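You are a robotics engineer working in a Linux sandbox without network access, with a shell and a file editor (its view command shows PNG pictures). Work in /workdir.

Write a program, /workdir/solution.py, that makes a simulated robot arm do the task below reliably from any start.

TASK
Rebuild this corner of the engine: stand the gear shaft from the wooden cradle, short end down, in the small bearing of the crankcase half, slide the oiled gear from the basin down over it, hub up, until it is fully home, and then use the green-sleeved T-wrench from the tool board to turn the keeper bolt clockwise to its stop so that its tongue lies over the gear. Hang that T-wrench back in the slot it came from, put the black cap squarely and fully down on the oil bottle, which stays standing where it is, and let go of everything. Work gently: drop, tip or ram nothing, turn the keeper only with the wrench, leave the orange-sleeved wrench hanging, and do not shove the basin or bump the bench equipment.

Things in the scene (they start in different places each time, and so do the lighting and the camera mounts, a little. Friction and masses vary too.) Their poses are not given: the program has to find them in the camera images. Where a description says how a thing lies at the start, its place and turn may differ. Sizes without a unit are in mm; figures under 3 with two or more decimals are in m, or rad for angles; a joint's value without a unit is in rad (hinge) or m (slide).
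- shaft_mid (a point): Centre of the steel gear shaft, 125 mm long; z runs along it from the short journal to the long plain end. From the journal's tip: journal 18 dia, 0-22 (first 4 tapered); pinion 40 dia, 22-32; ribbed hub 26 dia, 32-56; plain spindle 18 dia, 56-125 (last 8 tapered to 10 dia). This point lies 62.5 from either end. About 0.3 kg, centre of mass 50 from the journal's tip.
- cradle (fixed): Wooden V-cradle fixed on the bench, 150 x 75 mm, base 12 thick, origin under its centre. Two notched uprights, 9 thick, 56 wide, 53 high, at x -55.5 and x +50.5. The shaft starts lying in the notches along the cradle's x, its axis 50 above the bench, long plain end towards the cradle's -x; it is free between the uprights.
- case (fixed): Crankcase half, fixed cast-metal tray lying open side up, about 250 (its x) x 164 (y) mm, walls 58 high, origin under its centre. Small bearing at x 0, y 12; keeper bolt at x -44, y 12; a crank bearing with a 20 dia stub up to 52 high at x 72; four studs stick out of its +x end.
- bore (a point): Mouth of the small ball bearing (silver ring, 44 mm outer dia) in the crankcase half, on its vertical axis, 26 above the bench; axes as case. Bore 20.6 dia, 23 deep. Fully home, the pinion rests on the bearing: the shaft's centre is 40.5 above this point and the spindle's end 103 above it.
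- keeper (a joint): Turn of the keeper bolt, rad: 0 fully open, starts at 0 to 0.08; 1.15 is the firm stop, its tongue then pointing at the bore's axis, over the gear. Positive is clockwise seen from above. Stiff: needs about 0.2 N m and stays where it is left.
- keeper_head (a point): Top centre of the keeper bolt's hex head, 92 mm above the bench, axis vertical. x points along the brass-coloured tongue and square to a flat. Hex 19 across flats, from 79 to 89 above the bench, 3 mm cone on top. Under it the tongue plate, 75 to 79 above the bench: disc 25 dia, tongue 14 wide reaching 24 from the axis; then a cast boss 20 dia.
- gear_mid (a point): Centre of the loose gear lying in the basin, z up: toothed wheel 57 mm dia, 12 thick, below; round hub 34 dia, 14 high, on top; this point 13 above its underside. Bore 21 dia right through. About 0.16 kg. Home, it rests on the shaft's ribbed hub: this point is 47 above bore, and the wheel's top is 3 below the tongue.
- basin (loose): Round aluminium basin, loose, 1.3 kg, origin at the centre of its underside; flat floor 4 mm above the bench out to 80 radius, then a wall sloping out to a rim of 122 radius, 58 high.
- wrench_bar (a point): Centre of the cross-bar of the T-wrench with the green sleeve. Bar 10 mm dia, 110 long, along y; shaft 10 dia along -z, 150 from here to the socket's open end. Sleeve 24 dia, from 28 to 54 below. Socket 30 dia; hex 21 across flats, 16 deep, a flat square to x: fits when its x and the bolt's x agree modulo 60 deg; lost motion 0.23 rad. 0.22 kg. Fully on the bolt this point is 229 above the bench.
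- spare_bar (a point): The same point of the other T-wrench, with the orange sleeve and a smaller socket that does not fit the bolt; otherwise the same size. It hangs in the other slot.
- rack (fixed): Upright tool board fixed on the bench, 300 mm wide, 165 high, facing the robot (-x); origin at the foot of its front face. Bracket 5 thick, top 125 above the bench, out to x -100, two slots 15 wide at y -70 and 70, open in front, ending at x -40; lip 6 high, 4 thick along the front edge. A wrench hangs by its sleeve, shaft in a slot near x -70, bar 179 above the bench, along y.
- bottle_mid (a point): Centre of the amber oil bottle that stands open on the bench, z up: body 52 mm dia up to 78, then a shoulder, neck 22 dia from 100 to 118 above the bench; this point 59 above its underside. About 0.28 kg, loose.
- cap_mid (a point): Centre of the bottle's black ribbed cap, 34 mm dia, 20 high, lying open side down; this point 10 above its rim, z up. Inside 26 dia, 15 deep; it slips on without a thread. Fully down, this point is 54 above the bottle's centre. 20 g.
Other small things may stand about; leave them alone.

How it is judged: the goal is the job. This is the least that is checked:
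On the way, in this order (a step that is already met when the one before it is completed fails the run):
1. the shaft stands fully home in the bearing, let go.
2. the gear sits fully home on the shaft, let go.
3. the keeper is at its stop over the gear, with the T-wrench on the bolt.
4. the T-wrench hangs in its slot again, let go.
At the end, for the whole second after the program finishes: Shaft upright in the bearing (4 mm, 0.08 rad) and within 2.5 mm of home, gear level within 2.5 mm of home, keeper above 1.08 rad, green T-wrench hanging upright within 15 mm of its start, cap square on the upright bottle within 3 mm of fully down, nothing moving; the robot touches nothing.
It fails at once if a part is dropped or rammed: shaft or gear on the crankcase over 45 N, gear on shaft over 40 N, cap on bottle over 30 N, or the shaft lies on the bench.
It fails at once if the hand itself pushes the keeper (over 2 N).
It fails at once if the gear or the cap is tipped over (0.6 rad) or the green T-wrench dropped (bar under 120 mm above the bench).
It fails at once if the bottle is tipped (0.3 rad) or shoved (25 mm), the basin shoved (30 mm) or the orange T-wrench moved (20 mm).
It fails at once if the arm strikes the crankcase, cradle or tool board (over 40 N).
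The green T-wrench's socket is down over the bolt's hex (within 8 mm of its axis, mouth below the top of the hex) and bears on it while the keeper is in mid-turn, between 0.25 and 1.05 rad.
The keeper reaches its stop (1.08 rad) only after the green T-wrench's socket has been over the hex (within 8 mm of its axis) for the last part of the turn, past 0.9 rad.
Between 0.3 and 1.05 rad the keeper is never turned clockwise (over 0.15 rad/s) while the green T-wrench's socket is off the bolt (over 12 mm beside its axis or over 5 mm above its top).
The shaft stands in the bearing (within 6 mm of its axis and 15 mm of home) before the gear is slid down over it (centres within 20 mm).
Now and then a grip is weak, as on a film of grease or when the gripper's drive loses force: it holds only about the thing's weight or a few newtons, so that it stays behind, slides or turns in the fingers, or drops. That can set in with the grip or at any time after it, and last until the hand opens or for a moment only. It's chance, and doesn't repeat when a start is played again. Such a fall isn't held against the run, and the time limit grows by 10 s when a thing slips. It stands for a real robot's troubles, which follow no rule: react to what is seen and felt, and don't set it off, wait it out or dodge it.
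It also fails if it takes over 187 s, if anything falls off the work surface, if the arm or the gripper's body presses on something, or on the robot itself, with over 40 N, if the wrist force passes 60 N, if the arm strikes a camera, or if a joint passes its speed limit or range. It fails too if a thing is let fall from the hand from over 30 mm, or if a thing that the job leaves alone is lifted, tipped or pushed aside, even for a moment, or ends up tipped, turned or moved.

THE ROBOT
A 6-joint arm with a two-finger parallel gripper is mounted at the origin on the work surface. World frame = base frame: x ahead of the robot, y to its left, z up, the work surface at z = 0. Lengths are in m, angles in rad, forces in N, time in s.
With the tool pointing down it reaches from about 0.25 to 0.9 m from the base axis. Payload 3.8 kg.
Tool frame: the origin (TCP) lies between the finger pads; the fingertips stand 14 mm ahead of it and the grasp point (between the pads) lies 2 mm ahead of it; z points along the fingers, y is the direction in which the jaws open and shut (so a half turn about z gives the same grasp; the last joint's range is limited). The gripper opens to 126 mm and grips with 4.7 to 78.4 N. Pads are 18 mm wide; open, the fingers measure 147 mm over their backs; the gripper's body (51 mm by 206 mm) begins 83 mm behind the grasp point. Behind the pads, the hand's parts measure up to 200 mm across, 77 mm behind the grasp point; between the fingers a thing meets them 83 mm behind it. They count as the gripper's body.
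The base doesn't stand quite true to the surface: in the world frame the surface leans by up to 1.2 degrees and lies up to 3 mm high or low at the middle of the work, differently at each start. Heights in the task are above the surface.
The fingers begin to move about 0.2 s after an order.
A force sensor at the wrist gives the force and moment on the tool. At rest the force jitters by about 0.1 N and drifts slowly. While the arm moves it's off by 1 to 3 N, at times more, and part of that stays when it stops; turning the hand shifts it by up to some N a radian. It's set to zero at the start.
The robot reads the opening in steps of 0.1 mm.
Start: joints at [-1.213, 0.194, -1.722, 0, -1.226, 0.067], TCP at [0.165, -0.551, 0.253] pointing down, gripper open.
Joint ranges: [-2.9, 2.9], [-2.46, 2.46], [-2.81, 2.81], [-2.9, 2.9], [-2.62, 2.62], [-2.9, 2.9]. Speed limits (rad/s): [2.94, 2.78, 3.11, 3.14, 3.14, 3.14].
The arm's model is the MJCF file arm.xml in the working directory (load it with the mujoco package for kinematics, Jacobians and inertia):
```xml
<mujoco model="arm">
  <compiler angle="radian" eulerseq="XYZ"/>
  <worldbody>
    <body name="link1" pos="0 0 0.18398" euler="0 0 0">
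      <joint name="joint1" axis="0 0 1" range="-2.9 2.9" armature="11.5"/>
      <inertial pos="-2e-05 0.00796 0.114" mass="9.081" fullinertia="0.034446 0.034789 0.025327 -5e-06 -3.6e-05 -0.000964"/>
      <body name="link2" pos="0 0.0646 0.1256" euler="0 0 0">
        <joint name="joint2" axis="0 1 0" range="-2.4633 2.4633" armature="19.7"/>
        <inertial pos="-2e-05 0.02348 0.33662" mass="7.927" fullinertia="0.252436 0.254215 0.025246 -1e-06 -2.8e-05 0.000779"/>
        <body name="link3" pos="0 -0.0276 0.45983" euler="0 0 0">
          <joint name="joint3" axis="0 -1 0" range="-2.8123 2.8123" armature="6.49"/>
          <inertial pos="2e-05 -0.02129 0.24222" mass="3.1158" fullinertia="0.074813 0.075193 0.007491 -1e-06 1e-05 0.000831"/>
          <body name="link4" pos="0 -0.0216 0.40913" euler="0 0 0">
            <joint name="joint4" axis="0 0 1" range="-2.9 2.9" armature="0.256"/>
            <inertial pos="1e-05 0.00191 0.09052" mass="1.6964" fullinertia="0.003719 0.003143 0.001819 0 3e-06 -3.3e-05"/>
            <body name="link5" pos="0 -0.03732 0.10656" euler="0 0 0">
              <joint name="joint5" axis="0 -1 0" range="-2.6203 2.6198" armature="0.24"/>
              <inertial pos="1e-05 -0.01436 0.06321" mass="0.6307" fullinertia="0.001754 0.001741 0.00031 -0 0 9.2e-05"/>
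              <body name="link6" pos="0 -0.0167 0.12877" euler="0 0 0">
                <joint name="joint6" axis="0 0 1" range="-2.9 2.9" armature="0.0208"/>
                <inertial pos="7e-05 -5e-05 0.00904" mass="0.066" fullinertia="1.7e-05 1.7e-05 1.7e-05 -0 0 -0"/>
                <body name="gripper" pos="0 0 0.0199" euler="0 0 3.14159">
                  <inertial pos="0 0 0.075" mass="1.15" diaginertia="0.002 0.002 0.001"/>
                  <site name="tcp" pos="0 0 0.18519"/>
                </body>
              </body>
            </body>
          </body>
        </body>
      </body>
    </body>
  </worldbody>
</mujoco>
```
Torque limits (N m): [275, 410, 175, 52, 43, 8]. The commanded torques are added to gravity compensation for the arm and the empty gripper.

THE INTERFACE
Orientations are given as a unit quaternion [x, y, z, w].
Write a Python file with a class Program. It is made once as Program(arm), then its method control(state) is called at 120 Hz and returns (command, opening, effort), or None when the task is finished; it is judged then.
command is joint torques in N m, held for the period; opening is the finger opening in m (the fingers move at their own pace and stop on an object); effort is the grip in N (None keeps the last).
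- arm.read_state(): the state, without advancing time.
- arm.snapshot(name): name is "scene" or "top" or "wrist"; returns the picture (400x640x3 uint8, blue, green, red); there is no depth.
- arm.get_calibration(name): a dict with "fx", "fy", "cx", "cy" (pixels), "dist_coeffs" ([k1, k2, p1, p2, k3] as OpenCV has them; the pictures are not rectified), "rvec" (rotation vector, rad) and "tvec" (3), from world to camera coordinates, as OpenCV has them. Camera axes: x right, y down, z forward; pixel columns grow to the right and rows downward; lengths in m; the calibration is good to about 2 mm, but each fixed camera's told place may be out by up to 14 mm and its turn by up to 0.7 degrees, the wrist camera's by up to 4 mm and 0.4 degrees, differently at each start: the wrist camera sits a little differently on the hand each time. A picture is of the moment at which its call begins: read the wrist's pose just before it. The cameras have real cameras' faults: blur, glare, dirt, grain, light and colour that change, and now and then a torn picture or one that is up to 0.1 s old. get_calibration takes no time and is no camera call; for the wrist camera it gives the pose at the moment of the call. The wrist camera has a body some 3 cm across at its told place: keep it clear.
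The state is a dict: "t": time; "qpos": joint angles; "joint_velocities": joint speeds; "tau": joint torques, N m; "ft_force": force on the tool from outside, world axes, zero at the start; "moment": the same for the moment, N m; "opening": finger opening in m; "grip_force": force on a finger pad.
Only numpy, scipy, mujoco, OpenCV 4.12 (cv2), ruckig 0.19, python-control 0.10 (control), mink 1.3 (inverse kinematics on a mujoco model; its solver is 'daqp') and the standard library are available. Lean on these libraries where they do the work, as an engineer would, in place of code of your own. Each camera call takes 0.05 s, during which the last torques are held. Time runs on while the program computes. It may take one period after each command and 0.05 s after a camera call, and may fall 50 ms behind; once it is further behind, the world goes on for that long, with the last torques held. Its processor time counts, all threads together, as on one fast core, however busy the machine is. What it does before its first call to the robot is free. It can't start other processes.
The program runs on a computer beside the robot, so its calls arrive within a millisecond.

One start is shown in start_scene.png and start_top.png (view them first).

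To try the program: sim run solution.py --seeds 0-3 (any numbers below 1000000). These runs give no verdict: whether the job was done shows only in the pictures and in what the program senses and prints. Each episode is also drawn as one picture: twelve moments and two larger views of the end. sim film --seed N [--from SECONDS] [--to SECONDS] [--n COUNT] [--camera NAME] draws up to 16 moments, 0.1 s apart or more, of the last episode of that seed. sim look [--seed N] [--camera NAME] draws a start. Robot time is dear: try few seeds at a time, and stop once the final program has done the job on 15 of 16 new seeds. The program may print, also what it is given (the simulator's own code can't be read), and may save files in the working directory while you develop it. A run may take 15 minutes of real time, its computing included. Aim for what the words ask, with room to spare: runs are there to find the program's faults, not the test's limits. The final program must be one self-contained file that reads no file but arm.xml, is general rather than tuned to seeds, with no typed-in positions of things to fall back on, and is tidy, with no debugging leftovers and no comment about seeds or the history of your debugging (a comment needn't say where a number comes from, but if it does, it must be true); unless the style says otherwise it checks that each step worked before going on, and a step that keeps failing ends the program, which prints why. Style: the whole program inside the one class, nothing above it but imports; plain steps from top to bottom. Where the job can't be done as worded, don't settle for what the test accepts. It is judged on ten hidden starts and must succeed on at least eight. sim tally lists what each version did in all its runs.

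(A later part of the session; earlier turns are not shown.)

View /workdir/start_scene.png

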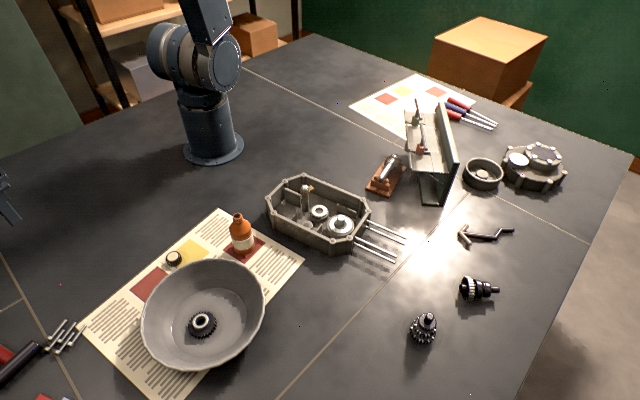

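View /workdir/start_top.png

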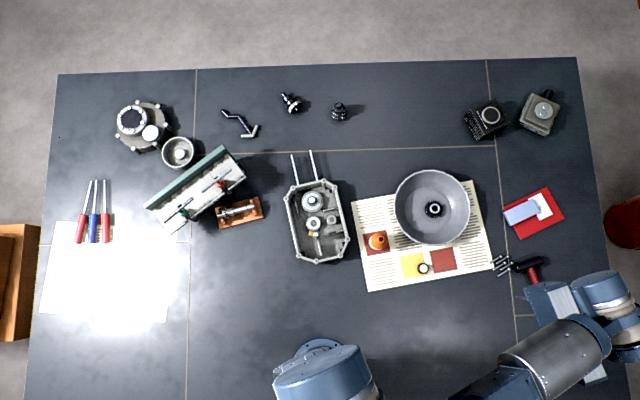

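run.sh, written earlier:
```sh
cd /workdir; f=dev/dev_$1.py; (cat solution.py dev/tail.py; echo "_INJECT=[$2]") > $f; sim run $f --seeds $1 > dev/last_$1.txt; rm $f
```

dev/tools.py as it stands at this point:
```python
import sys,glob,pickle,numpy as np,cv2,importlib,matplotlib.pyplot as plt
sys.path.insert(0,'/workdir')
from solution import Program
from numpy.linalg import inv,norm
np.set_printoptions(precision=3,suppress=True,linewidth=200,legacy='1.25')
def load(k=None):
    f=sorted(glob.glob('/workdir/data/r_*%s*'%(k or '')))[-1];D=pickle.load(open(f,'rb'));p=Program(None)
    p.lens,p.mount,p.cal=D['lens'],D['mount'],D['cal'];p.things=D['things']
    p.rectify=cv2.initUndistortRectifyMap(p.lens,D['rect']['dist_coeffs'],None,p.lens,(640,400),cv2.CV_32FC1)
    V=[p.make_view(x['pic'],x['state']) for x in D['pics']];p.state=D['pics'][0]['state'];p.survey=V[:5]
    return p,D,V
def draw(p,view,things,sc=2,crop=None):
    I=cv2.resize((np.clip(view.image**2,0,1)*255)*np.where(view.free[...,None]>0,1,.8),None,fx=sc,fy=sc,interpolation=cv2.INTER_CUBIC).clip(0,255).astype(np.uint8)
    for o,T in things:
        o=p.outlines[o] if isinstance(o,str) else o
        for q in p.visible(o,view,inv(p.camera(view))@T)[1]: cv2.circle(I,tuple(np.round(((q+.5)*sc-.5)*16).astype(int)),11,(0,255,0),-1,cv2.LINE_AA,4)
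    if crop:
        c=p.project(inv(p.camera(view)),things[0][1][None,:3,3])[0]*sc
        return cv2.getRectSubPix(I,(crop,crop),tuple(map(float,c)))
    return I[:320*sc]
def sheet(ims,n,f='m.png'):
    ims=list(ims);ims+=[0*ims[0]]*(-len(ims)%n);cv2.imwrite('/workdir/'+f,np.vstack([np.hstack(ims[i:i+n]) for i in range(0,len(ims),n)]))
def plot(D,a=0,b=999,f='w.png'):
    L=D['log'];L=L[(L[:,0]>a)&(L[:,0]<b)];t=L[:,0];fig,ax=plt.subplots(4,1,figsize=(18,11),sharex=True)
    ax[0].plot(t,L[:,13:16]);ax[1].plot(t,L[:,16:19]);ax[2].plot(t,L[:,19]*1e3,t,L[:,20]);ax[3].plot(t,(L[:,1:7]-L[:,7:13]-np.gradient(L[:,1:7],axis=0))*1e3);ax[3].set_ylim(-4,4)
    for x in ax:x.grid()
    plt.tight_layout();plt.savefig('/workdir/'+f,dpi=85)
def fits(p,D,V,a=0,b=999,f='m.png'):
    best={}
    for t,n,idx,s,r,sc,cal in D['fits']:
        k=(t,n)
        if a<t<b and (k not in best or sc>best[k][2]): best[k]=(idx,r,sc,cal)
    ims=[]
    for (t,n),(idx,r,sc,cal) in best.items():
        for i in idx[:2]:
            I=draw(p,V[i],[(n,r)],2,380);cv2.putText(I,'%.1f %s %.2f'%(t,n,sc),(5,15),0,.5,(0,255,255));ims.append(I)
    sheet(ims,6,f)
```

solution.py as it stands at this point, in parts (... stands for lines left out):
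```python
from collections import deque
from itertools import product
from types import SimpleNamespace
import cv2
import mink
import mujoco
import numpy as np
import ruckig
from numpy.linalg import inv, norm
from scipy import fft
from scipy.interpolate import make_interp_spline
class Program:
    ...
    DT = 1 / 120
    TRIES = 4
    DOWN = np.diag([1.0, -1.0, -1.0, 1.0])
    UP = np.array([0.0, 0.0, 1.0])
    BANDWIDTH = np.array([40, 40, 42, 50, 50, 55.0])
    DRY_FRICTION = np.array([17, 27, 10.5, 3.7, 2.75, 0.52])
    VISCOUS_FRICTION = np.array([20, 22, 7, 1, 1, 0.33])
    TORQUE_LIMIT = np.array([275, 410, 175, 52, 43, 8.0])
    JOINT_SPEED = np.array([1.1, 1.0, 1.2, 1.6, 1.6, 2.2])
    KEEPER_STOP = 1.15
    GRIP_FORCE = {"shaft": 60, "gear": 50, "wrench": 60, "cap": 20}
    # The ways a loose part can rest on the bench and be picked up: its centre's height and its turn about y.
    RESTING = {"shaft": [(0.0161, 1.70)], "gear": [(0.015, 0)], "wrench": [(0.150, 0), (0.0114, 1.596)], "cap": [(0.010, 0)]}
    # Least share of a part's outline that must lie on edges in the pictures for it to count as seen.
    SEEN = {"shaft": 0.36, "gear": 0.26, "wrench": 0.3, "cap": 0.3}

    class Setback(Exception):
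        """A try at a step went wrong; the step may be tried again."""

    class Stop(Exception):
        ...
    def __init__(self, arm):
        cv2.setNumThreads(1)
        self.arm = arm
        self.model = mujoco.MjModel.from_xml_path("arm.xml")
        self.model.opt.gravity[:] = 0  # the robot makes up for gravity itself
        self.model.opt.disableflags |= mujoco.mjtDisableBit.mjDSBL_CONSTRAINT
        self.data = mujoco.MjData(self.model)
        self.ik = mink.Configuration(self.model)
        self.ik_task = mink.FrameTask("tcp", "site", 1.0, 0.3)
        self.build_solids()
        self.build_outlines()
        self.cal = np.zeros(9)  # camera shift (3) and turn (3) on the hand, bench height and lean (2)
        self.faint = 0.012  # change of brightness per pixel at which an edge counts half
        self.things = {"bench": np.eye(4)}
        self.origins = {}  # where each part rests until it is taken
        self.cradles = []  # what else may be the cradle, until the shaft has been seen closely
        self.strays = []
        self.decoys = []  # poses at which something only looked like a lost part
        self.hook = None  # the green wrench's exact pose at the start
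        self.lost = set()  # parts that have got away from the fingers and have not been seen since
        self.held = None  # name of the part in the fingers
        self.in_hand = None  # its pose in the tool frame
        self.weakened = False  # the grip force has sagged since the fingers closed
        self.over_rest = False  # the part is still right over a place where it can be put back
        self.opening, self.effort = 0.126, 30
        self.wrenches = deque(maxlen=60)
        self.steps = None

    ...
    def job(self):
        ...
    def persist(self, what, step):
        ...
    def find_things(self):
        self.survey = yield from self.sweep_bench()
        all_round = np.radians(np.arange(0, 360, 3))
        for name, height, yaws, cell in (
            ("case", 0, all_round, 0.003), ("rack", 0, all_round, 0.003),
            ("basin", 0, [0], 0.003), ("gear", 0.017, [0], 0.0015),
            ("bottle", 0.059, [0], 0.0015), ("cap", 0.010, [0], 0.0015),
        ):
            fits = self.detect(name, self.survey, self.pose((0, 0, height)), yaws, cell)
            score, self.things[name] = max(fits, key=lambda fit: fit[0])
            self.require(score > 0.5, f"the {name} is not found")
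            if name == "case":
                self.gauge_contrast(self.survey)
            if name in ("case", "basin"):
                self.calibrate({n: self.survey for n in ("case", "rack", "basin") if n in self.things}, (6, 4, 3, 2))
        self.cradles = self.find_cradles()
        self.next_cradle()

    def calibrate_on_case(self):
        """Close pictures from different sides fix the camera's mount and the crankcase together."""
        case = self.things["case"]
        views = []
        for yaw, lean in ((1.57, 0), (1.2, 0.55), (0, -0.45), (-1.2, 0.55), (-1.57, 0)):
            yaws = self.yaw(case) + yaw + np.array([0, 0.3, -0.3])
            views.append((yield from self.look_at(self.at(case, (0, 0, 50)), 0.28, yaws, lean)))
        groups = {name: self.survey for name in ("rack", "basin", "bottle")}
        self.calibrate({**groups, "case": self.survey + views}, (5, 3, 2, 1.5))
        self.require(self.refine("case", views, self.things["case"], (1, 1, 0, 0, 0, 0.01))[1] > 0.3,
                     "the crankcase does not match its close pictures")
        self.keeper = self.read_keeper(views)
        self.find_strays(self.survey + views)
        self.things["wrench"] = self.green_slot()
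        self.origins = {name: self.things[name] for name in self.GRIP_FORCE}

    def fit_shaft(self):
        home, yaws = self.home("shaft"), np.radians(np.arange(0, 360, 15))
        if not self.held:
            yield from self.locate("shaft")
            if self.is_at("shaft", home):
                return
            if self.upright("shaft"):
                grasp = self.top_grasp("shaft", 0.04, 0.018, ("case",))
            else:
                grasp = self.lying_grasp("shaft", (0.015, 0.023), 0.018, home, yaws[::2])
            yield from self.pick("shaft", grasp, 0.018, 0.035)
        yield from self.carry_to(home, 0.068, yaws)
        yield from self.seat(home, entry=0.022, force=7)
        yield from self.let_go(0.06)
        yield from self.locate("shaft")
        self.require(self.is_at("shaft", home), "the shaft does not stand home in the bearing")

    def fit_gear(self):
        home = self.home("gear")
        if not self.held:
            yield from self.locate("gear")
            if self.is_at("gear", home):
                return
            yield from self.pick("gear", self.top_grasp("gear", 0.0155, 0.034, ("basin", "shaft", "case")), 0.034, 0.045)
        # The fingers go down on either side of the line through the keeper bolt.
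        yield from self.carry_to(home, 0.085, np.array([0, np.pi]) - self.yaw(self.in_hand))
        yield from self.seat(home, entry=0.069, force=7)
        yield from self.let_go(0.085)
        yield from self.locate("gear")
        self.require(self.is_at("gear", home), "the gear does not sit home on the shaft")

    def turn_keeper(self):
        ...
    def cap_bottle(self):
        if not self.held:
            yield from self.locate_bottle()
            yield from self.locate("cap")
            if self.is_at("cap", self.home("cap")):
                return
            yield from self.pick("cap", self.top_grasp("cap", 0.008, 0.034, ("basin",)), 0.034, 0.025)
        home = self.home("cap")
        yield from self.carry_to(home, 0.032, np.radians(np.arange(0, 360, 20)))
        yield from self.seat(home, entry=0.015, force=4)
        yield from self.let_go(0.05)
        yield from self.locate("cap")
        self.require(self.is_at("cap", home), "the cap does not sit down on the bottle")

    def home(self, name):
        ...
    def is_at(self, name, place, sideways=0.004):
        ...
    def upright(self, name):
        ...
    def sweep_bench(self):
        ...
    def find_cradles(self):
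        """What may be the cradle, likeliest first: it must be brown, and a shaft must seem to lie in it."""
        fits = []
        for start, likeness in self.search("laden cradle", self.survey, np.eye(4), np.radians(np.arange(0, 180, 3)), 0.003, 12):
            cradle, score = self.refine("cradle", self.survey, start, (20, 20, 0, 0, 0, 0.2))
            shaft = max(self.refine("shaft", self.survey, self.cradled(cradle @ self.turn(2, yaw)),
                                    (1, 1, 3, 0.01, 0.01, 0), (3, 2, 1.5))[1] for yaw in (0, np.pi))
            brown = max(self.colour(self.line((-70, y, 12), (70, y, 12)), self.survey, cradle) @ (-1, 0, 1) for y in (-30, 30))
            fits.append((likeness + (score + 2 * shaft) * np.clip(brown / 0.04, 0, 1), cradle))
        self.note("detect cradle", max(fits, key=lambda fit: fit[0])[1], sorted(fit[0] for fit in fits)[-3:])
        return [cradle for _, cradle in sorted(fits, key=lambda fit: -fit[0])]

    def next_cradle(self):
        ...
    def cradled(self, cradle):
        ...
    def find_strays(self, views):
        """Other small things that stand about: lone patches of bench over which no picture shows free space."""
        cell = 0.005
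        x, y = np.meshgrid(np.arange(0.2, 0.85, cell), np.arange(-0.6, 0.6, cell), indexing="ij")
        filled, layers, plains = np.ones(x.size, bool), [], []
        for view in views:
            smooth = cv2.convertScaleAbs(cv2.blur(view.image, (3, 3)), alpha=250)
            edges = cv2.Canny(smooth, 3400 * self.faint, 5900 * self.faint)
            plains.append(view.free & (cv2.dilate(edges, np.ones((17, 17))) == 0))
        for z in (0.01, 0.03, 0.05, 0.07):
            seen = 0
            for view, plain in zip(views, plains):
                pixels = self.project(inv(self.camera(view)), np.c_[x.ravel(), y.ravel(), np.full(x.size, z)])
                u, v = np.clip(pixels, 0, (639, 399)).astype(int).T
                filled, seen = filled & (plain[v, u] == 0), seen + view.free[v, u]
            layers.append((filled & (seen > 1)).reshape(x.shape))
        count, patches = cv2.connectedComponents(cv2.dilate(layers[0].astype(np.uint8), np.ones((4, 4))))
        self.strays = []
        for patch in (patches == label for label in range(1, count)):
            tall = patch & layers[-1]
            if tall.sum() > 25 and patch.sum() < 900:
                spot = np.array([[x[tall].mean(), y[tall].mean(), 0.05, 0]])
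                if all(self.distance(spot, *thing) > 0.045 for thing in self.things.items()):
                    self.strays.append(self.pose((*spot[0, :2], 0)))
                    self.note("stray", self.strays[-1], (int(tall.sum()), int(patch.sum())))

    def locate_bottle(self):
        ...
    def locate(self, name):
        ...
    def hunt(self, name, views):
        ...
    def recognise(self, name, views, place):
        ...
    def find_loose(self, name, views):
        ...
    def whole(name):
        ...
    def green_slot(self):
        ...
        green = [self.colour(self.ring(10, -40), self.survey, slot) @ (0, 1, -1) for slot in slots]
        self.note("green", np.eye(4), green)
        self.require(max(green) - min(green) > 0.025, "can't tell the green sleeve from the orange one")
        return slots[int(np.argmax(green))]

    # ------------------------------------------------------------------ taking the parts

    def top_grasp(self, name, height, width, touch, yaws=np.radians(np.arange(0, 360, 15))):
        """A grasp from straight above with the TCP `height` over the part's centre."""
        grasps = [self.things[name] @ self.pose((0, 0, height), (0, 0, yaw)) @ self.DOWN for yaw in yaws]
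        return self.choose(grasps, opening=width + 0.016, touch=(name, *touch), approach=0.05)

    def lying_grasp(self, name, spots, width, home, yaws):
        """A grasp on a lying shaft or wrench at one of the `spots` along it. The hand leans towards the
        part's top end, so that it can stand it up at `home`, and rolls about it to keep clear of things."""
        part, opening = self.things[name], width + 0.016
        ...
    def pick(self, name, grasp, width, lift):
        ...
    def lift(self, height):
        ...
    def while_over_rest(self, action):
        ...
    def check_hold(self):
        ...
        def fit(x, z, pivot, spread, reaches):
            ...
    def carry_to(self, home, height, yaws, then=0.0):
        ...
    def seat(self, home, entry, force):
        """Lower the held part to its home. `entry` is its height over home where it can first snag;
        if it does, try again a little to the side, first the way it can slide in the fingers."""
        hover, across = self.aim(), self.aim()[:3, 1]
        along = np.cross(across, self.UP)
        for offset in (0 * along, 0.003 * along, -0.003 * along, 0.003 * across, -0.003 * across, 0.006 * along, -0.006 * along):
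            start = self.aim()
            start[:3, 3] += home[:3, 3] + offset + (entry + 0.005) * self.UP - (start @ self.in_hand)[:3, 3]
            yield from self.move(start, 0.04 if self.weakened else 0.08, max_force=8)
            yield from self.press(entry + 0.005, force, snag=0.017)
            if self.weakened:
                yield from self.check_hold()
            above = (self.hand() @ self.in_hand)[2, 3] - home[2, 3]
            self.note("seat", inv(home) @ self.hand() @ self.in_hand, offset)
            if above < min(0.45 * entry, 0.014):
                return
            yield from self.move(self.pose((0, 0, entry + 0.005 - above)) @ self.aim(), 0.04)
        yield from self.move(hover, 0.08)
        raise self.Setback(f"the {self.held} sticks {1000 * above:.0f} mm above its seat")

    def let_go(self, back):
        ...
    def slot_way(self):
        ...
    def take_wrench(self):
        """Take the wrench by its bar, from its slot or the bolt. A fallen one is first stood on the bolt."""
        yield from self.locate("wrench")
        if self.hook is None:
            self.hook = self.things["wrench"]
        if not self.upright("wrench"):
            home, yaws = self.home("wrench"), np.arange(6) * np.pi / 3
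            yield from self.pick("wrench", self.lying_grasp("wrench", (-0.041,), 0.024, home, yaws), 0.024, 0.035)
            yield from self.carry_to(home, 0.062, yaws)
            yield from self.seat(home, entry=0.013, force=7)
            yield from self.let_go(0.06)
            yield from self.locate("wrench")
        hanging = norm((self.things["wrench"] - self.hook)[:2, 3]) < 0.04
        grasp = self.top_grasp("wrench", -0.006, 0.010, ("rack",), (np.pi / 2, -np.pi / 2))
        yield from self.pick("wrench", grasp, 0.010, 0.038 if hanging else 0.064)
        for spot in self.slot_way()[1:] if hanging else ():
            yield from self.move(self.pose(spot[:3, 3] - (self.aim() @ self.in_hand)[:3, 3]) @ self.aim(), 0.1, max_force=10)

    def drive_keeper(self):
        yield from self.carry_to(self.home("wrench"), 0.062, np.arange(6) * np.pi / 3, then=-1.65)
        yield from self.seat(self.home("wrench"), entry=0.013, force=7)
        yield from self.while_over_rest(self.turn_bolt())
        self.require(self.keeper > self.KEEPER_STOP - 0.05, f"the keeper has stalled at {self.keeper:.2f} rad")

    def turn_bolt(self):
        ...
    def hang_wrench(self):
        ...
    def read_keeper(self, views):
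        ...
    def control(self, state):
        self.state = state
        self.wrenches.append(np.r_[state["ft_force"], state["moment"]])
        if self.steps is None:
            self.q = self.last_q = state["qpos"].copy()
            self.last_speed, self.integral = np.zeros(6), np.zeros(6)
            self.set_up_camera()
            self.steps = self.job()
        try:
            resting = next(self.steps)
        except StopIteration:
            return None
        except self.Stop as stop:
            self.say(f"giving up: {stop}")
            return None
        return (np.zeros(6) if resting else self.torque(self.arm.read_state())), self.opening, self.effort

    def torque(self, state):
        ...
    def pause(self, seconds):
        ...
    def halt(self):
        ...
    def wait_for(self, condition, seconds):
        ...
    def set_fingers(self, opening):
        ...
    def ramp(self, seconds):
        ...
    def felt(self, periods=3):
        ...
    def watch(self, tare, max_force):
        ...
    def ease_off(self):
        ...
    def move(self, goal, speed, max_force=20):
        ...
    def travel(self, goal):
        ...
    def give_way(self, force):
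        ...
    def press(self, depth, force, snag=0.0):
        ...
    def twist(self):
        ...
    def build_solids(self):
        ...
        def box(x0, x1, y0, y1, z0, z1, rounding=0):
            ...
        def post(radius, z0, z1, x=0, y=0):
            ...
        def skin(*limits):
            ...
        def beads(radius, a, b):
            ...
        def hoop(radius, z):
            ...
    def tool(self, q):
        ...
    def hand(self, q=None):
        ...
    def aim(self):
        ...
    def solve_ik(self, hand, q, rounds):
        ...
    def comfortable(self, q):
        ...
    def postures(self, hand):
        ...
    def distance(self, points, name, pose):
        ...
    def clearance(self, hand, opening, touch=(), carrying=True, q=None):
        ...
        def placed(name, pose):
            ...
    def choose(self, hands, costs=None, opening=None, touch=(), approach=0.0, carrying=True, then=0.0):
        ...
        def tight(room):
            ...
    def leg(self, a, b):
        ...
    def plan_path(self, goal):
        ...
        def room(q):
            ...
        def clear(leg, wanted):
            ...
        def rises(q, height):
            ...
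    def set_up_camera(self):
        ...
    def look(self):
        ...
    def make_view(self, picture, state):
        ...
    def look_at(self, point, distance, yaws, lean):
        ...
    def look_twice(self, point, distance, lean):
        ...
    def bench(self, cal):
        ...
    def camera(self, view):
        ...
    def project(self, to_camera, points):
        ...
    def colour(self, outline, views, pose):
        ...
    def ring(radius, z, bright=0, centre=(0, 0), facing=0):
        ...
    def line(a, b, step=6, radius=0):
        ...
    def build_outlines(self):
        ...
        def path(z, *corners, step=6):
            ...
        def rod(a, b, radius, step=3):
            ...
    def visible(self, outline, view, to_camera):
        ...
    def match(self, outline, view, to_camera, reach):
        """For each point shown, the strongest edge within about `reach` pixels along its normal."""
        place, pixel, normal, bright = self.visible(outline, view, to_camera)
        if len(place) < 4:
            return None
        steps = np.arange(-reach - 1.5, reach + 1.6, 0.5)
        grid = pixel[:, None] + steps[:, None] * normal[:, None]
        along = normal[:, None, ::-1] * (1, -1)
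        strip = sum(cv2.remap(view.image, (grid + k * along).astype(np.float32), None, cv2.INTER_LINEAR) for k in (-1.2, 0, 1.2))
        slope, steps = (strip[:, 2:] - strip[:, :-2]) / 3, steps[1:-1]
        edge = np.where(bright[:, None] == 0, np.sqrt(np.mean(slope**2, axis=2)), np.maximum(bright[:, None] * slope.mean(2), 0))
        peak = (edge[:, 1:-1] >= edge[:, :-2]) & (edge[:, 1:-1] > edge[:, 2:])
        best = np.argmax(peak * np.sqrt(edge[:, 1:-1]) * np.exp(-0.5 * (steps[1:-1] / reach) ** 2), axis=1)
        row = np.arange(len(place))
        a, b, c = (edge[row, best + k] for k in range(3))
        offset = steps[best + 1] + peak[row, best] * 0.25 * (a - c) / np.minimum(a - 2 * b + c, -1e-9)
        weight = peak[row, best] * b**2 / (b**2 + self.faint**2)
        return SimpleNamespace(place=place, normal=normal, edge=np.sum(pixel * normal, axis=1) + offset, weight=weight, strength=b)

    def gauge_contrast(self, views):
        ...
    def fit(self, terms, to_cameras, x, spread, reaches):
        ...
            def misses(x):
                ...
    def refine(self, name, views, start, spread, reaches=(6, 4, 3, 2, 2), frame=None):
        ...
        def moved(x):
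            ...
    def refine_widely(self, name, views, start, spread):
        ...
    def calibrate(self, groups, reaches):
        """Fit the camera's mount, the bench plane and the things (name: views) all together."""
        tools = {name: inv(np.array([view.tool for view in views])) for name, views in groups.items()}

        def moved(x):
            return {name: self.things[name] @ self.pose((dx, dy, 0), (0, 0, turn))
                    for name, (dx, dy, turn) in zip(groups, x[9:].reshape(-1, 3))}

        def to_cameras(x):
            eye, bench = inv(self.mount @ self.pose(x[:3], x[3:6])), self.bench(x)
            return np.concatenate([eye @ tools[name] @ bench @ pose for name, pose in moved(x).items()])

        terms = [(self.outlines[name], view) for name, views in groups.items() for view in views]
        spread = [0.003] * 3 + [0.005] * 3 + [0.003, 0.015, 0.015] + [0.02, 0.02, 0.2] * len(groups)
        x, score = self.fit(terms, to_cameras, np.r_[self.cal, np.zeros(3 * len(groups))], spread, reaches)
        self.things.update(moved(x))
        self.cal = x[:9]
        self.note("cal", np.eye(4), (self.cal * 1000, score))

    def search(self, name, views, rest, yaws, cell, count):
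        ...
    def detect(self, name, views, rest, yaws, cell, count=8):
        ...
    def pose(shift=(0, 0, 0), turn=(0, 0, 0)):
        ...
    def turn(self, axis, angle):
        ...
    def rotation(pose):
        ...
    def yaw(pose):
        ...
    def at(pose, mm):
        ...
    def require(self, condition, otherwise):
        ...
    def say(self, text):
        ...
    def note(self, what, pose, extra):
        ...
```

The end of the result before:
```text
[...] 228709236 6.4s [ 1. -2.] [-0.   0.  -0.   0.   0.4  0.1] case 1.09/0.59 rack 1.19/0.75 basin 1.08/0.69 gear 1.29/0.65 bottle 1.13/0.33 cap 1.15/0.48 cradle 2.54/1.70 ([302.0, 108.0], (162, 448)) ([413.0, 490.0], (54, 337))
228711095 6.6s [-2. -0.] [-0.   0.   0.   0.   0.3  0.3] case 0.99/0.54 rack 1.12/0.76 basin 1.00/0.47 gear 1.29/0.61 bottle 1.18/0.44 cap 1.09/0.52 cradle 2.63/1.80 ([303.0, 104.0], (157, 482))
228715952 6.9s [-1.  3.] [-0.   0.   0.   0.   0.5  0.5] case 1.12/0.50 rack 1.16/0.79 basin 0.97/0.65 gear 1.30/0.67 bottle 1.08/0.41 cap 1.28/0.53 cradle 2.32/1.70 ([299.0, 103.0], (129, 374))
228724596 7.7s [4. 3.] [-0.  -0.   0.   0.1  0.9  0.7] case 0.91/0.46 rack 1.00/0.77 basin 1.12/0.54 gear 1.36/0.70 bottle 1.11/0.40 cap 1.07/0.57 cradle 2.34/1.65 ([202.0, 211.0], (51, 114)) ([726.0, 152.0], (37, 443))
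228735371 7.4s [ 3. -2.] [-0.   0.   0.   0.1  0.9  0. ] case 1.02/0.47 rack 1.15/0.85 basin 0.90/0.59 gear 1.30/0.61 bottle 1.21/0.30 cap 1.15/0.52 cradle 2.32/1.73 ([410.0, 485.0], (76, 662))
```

```bash
cd /workdir && python - <<'E'
s=open('solution.py').read()
def rep(a,b):
    global s
    assert s.count(a)==1,(s.count(a),a); s=s.replace(a,b)
rep('''    RESTING = {"shaft": [(0.0161, 1.70)], "gear": [(0.015, 0)], "wrench": [(0.150, 0), (0.0114, 1.596)], "cap": [(0.010, 0)]}
''','''    RESTING = {"shaft": [(0.0161, 1.70)], "gear": [(0.015, 0)], "cap": [(0.010, 0)],
               "wrench": [(0.150, 0), (0.0114, 1.596)]}
''')
rep('''yaws=np.radians(np.arange(0, 360, 15))):
        """A grasp from straight above with the TCP `height` over the part's centre."""
        grasps = [self.things[name] @ self.pose((0, 0, height), (0, 0, yaw)) @ self.DOWN for yaw in yaws]
''','''yaws):
        """A grasp from straight above with the TCP `height` over the part's centre."""
        grasps = [self.things[name] @ self.pose((0, 0, height), (0, 0, yaw)) @ self.DOWN for yaw in yaws]
''')
rep('''    UP = np''','''    ANY_YAW = np.radians(np.arange(0, 360, 15))
    HEX_YAWS = np.radians(np.arange(0, 360, 60))
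    UP = np''')
rep('''home, yaws = self.home("shaft"), np.radians(np.arange(0, 360, 15))''','''home = self.home("shaft")''')
rep('0.018, ("case",))','0.018, ("case",), self.ANY_YAW)')
rep('home, yaws[::2])','home, self.ANY_YAW[::2])')
rep('0.068, yaws)','0.068, self.ANY_YAW)')
rep('''            yield from self.pick("gear", self.top_grasp("gear", 0.0155, 0.034, ("basin", "shaft", "case")), 0.034, 0.045)
''','''            grasp = self.top_grasp("gear", 0.0155, 0.034, ("basin", "shaft", "case"), self.ANY_YAW)
            yield from self.pick("gear", grasp, 0.034, 0.045)
''')
rep('''            yield from self.pick("cap", self.top_grasp("cap", 0.008, 0.034, ("basin",)), 0.034, 0.025)
''','''            grasp = self.top_grasp("cap", 0.008, 0.034, ("basin",), self.ANY_YAW)
            yield from self.pick("cap", grasp, 0.034, 0.025)
''')
rep('0.032, np.radians(np.arange(0, 360, 20)))','0.032, self.ANY_YAW)')
rep('''            home, yaws = self.home("wrench"), np.arange(6) * np.pi / 3
            yield from self.pick("wrench", self.lying_grasp("wrench", (-0.041,), 0.024, home, yaws), 0.024, 0.035)
            yield from self.carry_to(home, 0.062, yaws)
''','''            home = self.home("wrench")
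            grasp = self.lying_grasp("wrench", (-0.041,), 0.024, home, self.HEX_YAWS)
            yield from self.pick("wrench", grasp, 0.024, 0.035)
            yield from self.carry_to(home, 0.062, self.HEX_YAWS)
''')
rep('0.062, np.arange(6) * np.pi / 3, then','0.062, self.HEX_YAWS, then')
rep('''        for offset in (0 * along, 0.003 * along, -0.003 * along, 0.003 * across, -0.003 * across, 0.006 * along, -0.006 * along):
            start = self.aim()
''','''        for a, b in ((0, 0), (3.5, 0), (-3.5, 0), (0, 3), (0, -3), (7, 0), (-7, 0)):
            start, offset = self.aim(), (a * along + b * across) / 1000
''')
rep('''        return SimpleNamespace(place=place, normal=normal, edge=np.sum(pixel * normal, axis=1) + offset, weight=weight, strength=b)
''','''        edge = np.sum(pixel * normal, axis=1) + offset
        return SimpleNamespace(place=place, normal=normal, edge=edge, weight=weight, strength=b)
''')
rep('''            if name in ("case", "basin"):
                self.calibrate({n: self.survey for n in ("case", "rack", "basin") if n in self.things}, (6, 4, 3, 2))
''','''            if name in ("case", "basin"):
                big = [thing for thing in ("case", "rack", "basin") if thing in self.things]
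                self.calibrate(dict.fromkeys(big, self.survey), (6, 4, 3, 2))
''')
rep('''        groups = {name: self.survey for name in ("rack", "basin", "bottle")}
''','''        groups = dict.fromkeys(("rack", "basin", "bottle"), self.survey)
''')
rep('''        self.hook = None''','''        self.survey = []  # pictures of the bench before anything was moved
        self.keeper = 0.0  # the keeper's turn
        self.hook = None''')
rep('''        self.in_hand = None  # its pose in the tool frame
''','''        self.in_hand = None  # its pose in the tool frame
        self.grip_width = 0.0
''')
rep('''        self.wrenches = deque(maxlen=60)
''','''        self.loads = deque(maxlen=60)  # the latest readings of the wrist sensor
''')
s=s.replace('self.wrenches','self.loads')
open('dev/with_notes.py','w').write(s)
E
cat > dev/strip.py <<'E'
s=open('/workdir/dev/with_notes.py').read()
s=s[:s.index('\n    def note(')]
s=''.join(l for l in s.splitlines(True) if not l.lstrip().startswith('self.note('))
s=s.replace('x, score = self.fit(terms','x, _ = self.fit(terms')
open('/workdir/solution.py','w').write(s)
E
sed -i 's/cat solution.py/cat dev\/with_notes.py/' dev/run.sh; sed -i 's/^from solution import/from with_notes import/' dev/tools.py; python dev/strip.py; python -m pyflakes solution.py; awk 'length>128{print FILENAME":"FNR": "length}' solution.py; sed -n 1,345p solution.py
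```

```text
solution.py:954: 129
solution.py:1015: 129
solution.py:1056: 131
solution.py:1085: 129
solution.py:1087: 129
solution.py:1142: 130
from collections import deque
from itertools import product
from types import SimpleNamespace

import cv2
import mink
import mujoco
import numpy as np
import ruckig
from numpy.linalg import inv, norm
from scipy import fft
from scipy.interpolate import make_interp_spline


class Program:
    """Rebuilds the engine corner: shaft, gear, keeper bolt, T-wrench, bottle cap.

    job() lists the steps. Whatever takes time is a generator that yields once per control
    period. Poses are 4x4 matrices in the bench frame (the world frame, leant and raised to
    match the work surface). Shapes are written in mm, everything else in m, rad and N.
    """

    DT = 1 / 120
    TRIES = 4
    DOWN = np.diag([1.0, -1.0, -1.0, 1.0])
    ANY_YAW = np.radians(np.arange(0, 360, 15))
    HEX_YAWS = np.radians(np.arange(0, 360, 60))
    UP = np.array([0.0, 0.0, 1.0])
    BANDWIDTH = np.array([40, 40, 42, 50, 50, 55.0])
    DRY_FRICTION = np.array([17, 27, 10.5, 3.7, 2.75, 0.52])
    VISCOUS_FRICTION = np.array([20, 22, 7, 1, 1, 0.33])
    TORQUE_LIMIT = np.array([275, 410, 175, 52, 43, 8.0])
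    JOINT_SPEED = np.array([1.1, 1.0, 1.2, 1.6, 1.6, 2.2])
    KEEPER_STOP = 1.15
    GRIP_FORCE = {"shaft": 60, "gear": 50, "wrench": 60, "cap": 20}
    # The ways a loose part can rest on the bench and be picked up: its centre's height and its turn about y.
    RESTING = {"shaft": [(0.0161, 1.70)], "gear": [(0.015, 0)], "cap": [(0.010, 0)],
               "wrench": [(0.150, 0), (0.0114, 1.596)]}
    # Least share of a part's outline that must lie on edges in the pictures for it to count as seen.
    SEEN = {"shaft": 0.36, "gear": 0.26, "wrench": 0.3, "cap": 0.3}

    class Setback(Exception):
        """A try at a step went wrong; the step may be tried again."""

    class Stop(Exception):
        """The job can't go on."""

    def __init__(self, arm):
        cv2.setNumThreads(1)
        self.arm = arm
        self.model = mujoco.MjModel.from_xml_path("arm.xml")
        self.model.opt.gravity[:] = 0  # the robot makes up for gravity itself
        self.model.opt.disableflags |= mujoco.mjtDisableBit.mjDSBL_CONSTRAINT
        self.data = mujoco.MjData(self.model)
        self.ik = mink.Configuration(self.model)
        self.ik_task = mink.FrameTask("tcp", "site", 1.0, 0.3)
        self.build_solids()
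        self.build_outlines()
        self.cal = np.zeros(9)  # camera shift (3) and turn (3) on the hand, bench height and lean (2)
        self.faint = 0.012  # change of brightness per pixel at which an edge counts half
        self.things = {"bench": np.eye(4)}
        self.origins = {}  # where each part rests until it is taken
        self.cradles = []  # what else may be the cradle, until the shaft has been seen closely
        self.strays = []
        self.decoys = []  # poses at which something only looked like a lost part
        self.survey = []  # pictures of the bench before anything was moved
        self.keeper = 0.0  # the keeper's turn
        self.hook = None  # the green wrench's exact pose at the start
        self.lost = set()  # parts that have got away from the fingers and have not been seen since
        self.held = None  # name of the part in the fingers
        self.in_hand = None  # its pose in the tool frame
        self.grip_width = 0.0
        self.weakened = False  # the grip force has sagged since the fingers closed
        self.over_rest = False  # the part is still right over a place where it can be put back
        self.opening, self.effort = 0.126, 30
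        self.loads = deque(maxlen=60)  # the latest readings of the wrist sensor
        self.steps = None

    # ------------------------------------------------------------------ the job

    def job(self):
        yield from self.persist("find the things", self.find_things)
        yield from self.persist("calibrate on the crankcase", self.calibrate_on_case)
        yield from self.persist("stand the shaft in the bearing", self.fit_shaft)
        yield from self.persist("slide the gear home", self.fit_gear)
        yield from self.persist("turn the keeper and hang up the wrench", self.turn_keeper)
        yield from self.persist("cap the bottle", self.cap_bottle)
        yield from self.pause(0.3)
        self.say("finished")

    def persist(self, what, step):
        """Try a step until it works. Each step starts from whatever state the last try left."""
        for _ in range(self.TRIES):
            self.say(what)
            try:
                return (yield from step())
            except self.Setback as setback:
                self.say(f"setback: {setback}")
                why = setback
            yield from self.halt()
            yield from self.ease_off()
        raise self.Stop(f"could not {what}: {why}")

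    def find_things(self):
        self.survey = yield from self.sweep_bench()
        all_round = np.radians(np.arange(0, 360, 3))
        for name, height, yaws, cell in (
            ("case", 0, all_round, 0.003), ("rack", 0, all_round, 0.003),
            ("basin", 0, [0], 0.003), ("gear", 0.017, [0], 0.0015),
            ("bottle", 0.059, [0], 0.0015), ("cap", 0.010, [0], 0.0015),
        ):
            fits = self.detect(name, self.survey, self.pose((0, 0, height)), yaws, cell)
            score, self.things[name] = max(fits, key=lambda fit: fit[0])
            self.require(score > 0.5, f"the {name} is not found")
            if name == "case":
                self.gauge_contrast(self.survey)
            if name in ("case", "basin"):
                big = [thing for thing in ("case", "rack", "basin") if thing in self.things]
                self.calibrate(dict.fromkeys(big, self.survey), (6, 4, 3, 2))
        self.cradles = self.find_cradles()
        self.next_cradle()

    def calibrate_on_case(self):
        """Close pictures from different sides fix the camera's mount and the crankcase together."""
        case = self.things["case"]
        views = []
        for yaw, lean in ((1.57, 0), (1.2, 0.55), (0, -0.45), (-1.2, 0.55), (-1.57, 0)):
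            yaws = self.yaw(case) + yaw + np.array([0, 0.3, -0.3])
            views.append((yield from self.look_at(self.at(case, (0, 0, 50)), 0.28, yaws, lean)))
        groups = dict.fromkeys(("rack", "basin", "bottle"), self.survey)
        self.calibrate({**groups, "case": self.survey + views}, (5, 3, 2, 1.5))
        self.require(self.refine("case", views, self.things["case"], (1, 1, 0, 0, 0, 0.01))[1] > 0.3,
                     "the crankcase does not match its close pictures")
        self.keeper = self.read_keeper(views)
        self.find_strays(self.survey + views)
        self.things["wrench"] = self.green_slot()
        self.origins = {name: self.things[name] for name in self.GRIP_FORCE}

    def fit_shaft(self):
        home = self.home("shaft")
        if not self.held:
            yield from self.locate("shaft")
            if self.is_at("shaft", home):
                return
            if self.upright("shaft"):
                grasp = self.top_grasp("shaft", 0.04, 0.018, ("case",), self.ANY_YAW)
            else:
                grasp = self.lying_grasp("shaft", (0.015, 0.023), 0.018, home, self.ANY_YAW[::2])
            yield from self.pick("shaft", grasp, 0.018, 0.035)
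        yield from self.carry_to(home, 0.068, self.ANY_YAW)
        yield from self.seat(home, entry=0.022, force=7)
        yield from self.let_go(0.06)
        yield from self.locate("shaft")
        self.require(self.is_at("shaft", home), "the shaft does not stand home in the bearing")

    def fit_gear(self):
        home = self.home("gear")
        if not self.held:
            yield from self.locate("gear")
            if self.is_at("gear", home):
                return
            grasp = self.top_grasp("gear", 0.0155, 0.034, ("basin", "shaft", "case"), self.ANY_YAW)
            yield from self.pick("gear", grasp, 0.034, 0.045)
        # The fingers go down on either side of the line through the keeper bolt.
        yield from self.carry_to(home, 0.085, np.array([0, np.pi]) - self.yaw(self.in_hand))
        yield from self.seat(home, entry=0.069, force=7)
        yield from self.let_go(0.085)
        yield from self.locate("gear")
        self.require(self.is_at("gear", home), "the gear does not sit home on the shaft")

    def turn_keeper(self):
        if not self.held:
            yield from self.take_wrench()
        if self.keeper < self.KEEPER_STOP - 0.05:
            yield from self.drive_keeper()
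        yield from self.hang_wrench()
        views = yield from self.look_twice(self.at(self.things["case"], (-35, 12, 79)), 0.26, 0.25)
        self.keeper = self.read_keeper(views)
        self.require(self.keeper > self.KEEPER_STOP - 0.05, f"the keeper stands at {self.keeper:.2f} rad")

    def cap_bottle(self):
        if not self.held:
            yield from self.locate_bottle()
            yield from self.locate("cap")
            if self.is_at("cap", self.home("cap")):
                return
            grasp = self.top_grasp("cap", 0.008, 0.034, ("basin",), self.ANY_YAW)
            yield from self.pick("cap", grasp, 0.034, 0.025)
        home = self.home("cap")
        yield from self.carry_to(home, 0.032, self.ANY_YAW)
        yield from self.seat(home, entry=0.015, force=4)
        yield from self.let_go(0.05)
        yield from self.locate("cap")
        self.require(self.is_at("cap", home), "the cap does not sit down on the bottle")

    def home(self, name):
        """Where a part belongs; for the wrench, fully on the bolt with its flats in line."""
        case = self.things["case"]
        if name == "shaft":
            return case @ self.pose((0, 0.012, 0.0665))
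        if name == "gear":
            return case @ self.pose((0, 0.012, 0.073))
        if name == "wrench":
            return case @ self.pose((-0.044, 0.012, 0.229), (0, 0, self.KEEPER_STOP - self.keeper))
        return self.things["bottle"] @ self.pose((0, 0, 0.054))

    def is_at(self, name, place, sideways=0.004):
        off = self.things[name][:3, 3] - place[:3, 3]
        return self.upright(name) and norm(off[:2]) < sideways and abs(off[2]) < 0.0025

    def upright(self, name):
        return self.things[name][2, 2] > 0.9

    # ------------------------------------------------------------------ finding the parts

    def sweep_bench(self):
        """Overlapping pictures from high up that cover the space in front of the robot."""
        views = []
        for x, y in ((0.42, -0.32), (0.60, -0.22), (0.42, 0), (0.42, 0.32), (0.60, 0.25)):
            yield from self.travel(self.choose([self.pose((x, y, 0.42)) @ self.DOWN])[1])
            views.append((yield from self.look()))
        return views

    def find_cradles(self):
        """What may be the cradle, likeliest first: it must be brown, and a shaft must seem to lie in it."""
        fits = []
        for start, likeness in self.search("laden cradle", self.survey, np.eye(4), np.radians(np.arange(0, 180, 3)), 0.003, 12):
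            cradle, score = self.refine("cradle", self.survey, start, (20, 20, 0, 0, 0, 0.2))
            shaft = max(self.refine("shaft", self.survey, self.cradled(cradle @ self.turn(2, yaw)),
                                    (1, 1, 3, 0.01, 0.01, 0), (3, 2, 1.5))[1] for yaw in (0, np.pi))
            brown = max(self.colour(self.line((-70, y, 12), (70, y, 12)), self.survey, cradle) @ (-1, 0, 1) for y in (-30, 30))
            fits.append((likeness + (score + 2 * shaft) * np.clip(brown / 0.04, 0, 1), cradle))
        return [cradle for _, cradle in sorted(fits, key=lambda fit: -fit[0])]

    def next_cradle(self):
        self.things["cradle"] = self.cradles.pop(0)
        self.things["shaft"] = self.origins["shaft"] = self.cradled(self.things["cradle"])

    def cradled(self, cradle):
        """The pose of the shaft as it lies in a cradle."""
        return cradle @ self.pose((0, 0, 0.05), (0, -np.pi / 2, 0))

    def find_strays(self, views):
        """Other small things that stand about: lone patches of bench over which no picture shows free space."""
        cell = 0.005
        x, y = np.meshgrid(np.arange(0.2, 0.85, cell), np.arange(-0.6, 0.6, cell), indexing="ij")
        filled, layers, plains = np.ones(x.size, bool), [], []
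        for view in views:
            smooth = cv2.convertScaleAbs(cv2.blur(view.image, (3, 3)), alpha=250)
            edges = cv2.Canny(smooth, 3400 * self.faint, 5900 * self.faint)
            plains.append(view.free & (cv2.dilate(edges, np.ones((17, 17))) == 0))
        for z in (0.01, 0.03, 0.05, 0.07):
            seen = 0
            for view, plain in zip(views, plains):
                pixels = self.project(inv(self.camera(view)), np.c_[x.ravel(), y.ravel(), np.full(x.size, z)])
                u, v = np.clip(pixels, 0, (639, 399)).astype(int).T
                filled, seen = filled & (plain[v, u] == 0), seen + view.free[v, u]
            layers.append((filled & (seen > 1)).reshape(x.shape))
        count, patches = cv2.connectedComponents(cv2.dilate(layers[0].astype(np.uint8), np.ones((4, 4))))
        self.strays = []
        for patch in (patches == label for label in range(1, count)):
            tall = patch & layers[-1]
            if tall.sum() > 25 and patch.sum() < 900:
                spot = np.array([[x[tall].mean(), y[tall].mean(), 0.05, 0]])
                if all(self.distance(spot, *thing) > 0.045 for thing in self.things.items()):
                    self.strays.append(self.pose((*spot[0, :2], 0)))

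    def locate_bottle(self):
        bottle = self.things["bottle"]
        views = yield from self.look_twice(self.at(bottle, (0, 0, 59)), 0.22, 0.2)
        self.things["bottle"], score = self.refine("bottle", views, bottle, (5, 5, 0.7, 0, 0, 0))
        self.require(score > 0.2, "the bottle's neck is not seen")

    def locate(self, name):
        """Look closely at the resting place nearest to where a part was last; failing that, hunt for it."""
        last = self.things[name]
        places = [place for place in (self.home(name), self.origins[name]) if norm((place - last)[:2, 3]) < 0.04]
        if places:
            # The wrench may rest anywhere along its slot, and turned any way.
            place = self.pose((*last[:2, 3], places[0][2, 3]), (0, 0, self.yaw(last))) if name == "wrench" else places[0]
            self.things[name] = place
            views = yield from self.look_twice(place[:3, 3], 0.26, 0.5 if place[2, 3] > 0.06 else 0)
            if self.recognise(name, views, place):
                self.cradles = []
                return
            if self.cradles:
                self.next_cradle()
                raise self.Setback("no shaft lies in what was taken for the cradle")
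        else:
            height, tip = self.RESTING[name][0]
            self.things[name] = self.pose((*last[:2, 3], height), (0, tip, 0))
            views = yield from self.look_twice((*last[:2, 3], 0), 0.4, 0)
        yield from self.hunt(name, views)

    def hunt(self, name, views):
        """Find a part that is not at any of its resting places: in `views`, or else anywhere on the bench."""
        self.say(f"hunting for the {name}")
        found = self.find_loose(name, views)
        if found is None:
            found = self.find_loose(name, (yield from self.sweep_bench()))
        self.require(found is not None, f"the {name} is not found lying where and as it can be picked up")
        last, self.things[name] = self.things[name], found
        lying = not self.upright(name)
        views = yield from self.look_twice(self.at(found, (0, 0, -60 * (lying and name == "wrench"))), 0.26, 0.3)
        tilt, yaw = 0.04 * (lying or name == "gear"), 0.06 * (name in ("shaft", "wrench"))
        pose, score = self.refine_widely(self.whole(name), views, found, (4, 4, 2, tilt, tilt, yaw))
        if score < 0.38:
            self.things[name] = last
            self.decoys.append(found)
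            raise self.Setback(f"what was taken for the {name} is something else")
        self.things[name] = pose
        self.lost.discard(name)
        if name in ("gear", "cap"):
            self.origins[name] = pose

    def recognise(self, name, views, place):
        """Whether the views show the part at about `place`; if so, its exact pose is noted."""
        if name == "wrench":
            pose, score = self.refine_widely(name, views, place, (5, 4, 1, 0, 0, 0.1))
        elif name == "shaft" and place[2, 2] < 0.9:
            cradle, _ = self.refine("cradle", views, self.things["cradle"], (3, 3, 0, 0, 0, 0.03))
            fits = [(*self.refine(name, views, self.cradled(way) @ self.pose((0, 0, along)),
                                  (0.5, 0.5, 4, 0.01, 0.004, 0)), way)
                    for way in (cradle, cradle @ self.turn(2, np.pi)) for along in (0, -0.006, 0.006)]
            pose, score, self.things["cradle"] = max(fits, key=lambda fit: fit[1])
        elif place[2, 3] > 0.06:
            # The pictures show height only weakly, so a part that seems to stand proud needs more proof.
            starts = [self.pose((0, 0, high)) @ place for high in (0, 0.007, 0.014)]
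            fits = [self.refine(name, views, start, (2, 2, 1.2, 0, 0, 0)) for start in starts]
            pose, score = max(fits, key=lambda fit: fit[1] - 0.07 * (fit[0][2, 3] > place[2, 3] + 0.0025))
        else:
            pose, score = self.refine_widely(name, views, place, (5, 5, 0.7, 0, 0, 0))
        seen = score > self.SEEN[name] * (1 if name in self.lost else 0.75)
        if seen:
            self.things[name] = pose
            self.lost.discard(name)
        return seen

    def find_loose(self, name, views):
        """The pose of a part that rests on the open bench or in the basin, or None. A lost part is
        likelier near where it was lost, and is not something that the first survey shows as well."""
        yaws, cell = ([0], 0.0015) if name in ("gear", "cap") else (np.radians(np.arange(0, 360, 5)), 0.002)
        best = 0.55, None
        for height, tip in self.RESTING[name]:
            for score, pose in self.detect(self.whole(name), views, self.pose((0, 0, height), (0, tip, 0)), yaws, cell, 16):
```

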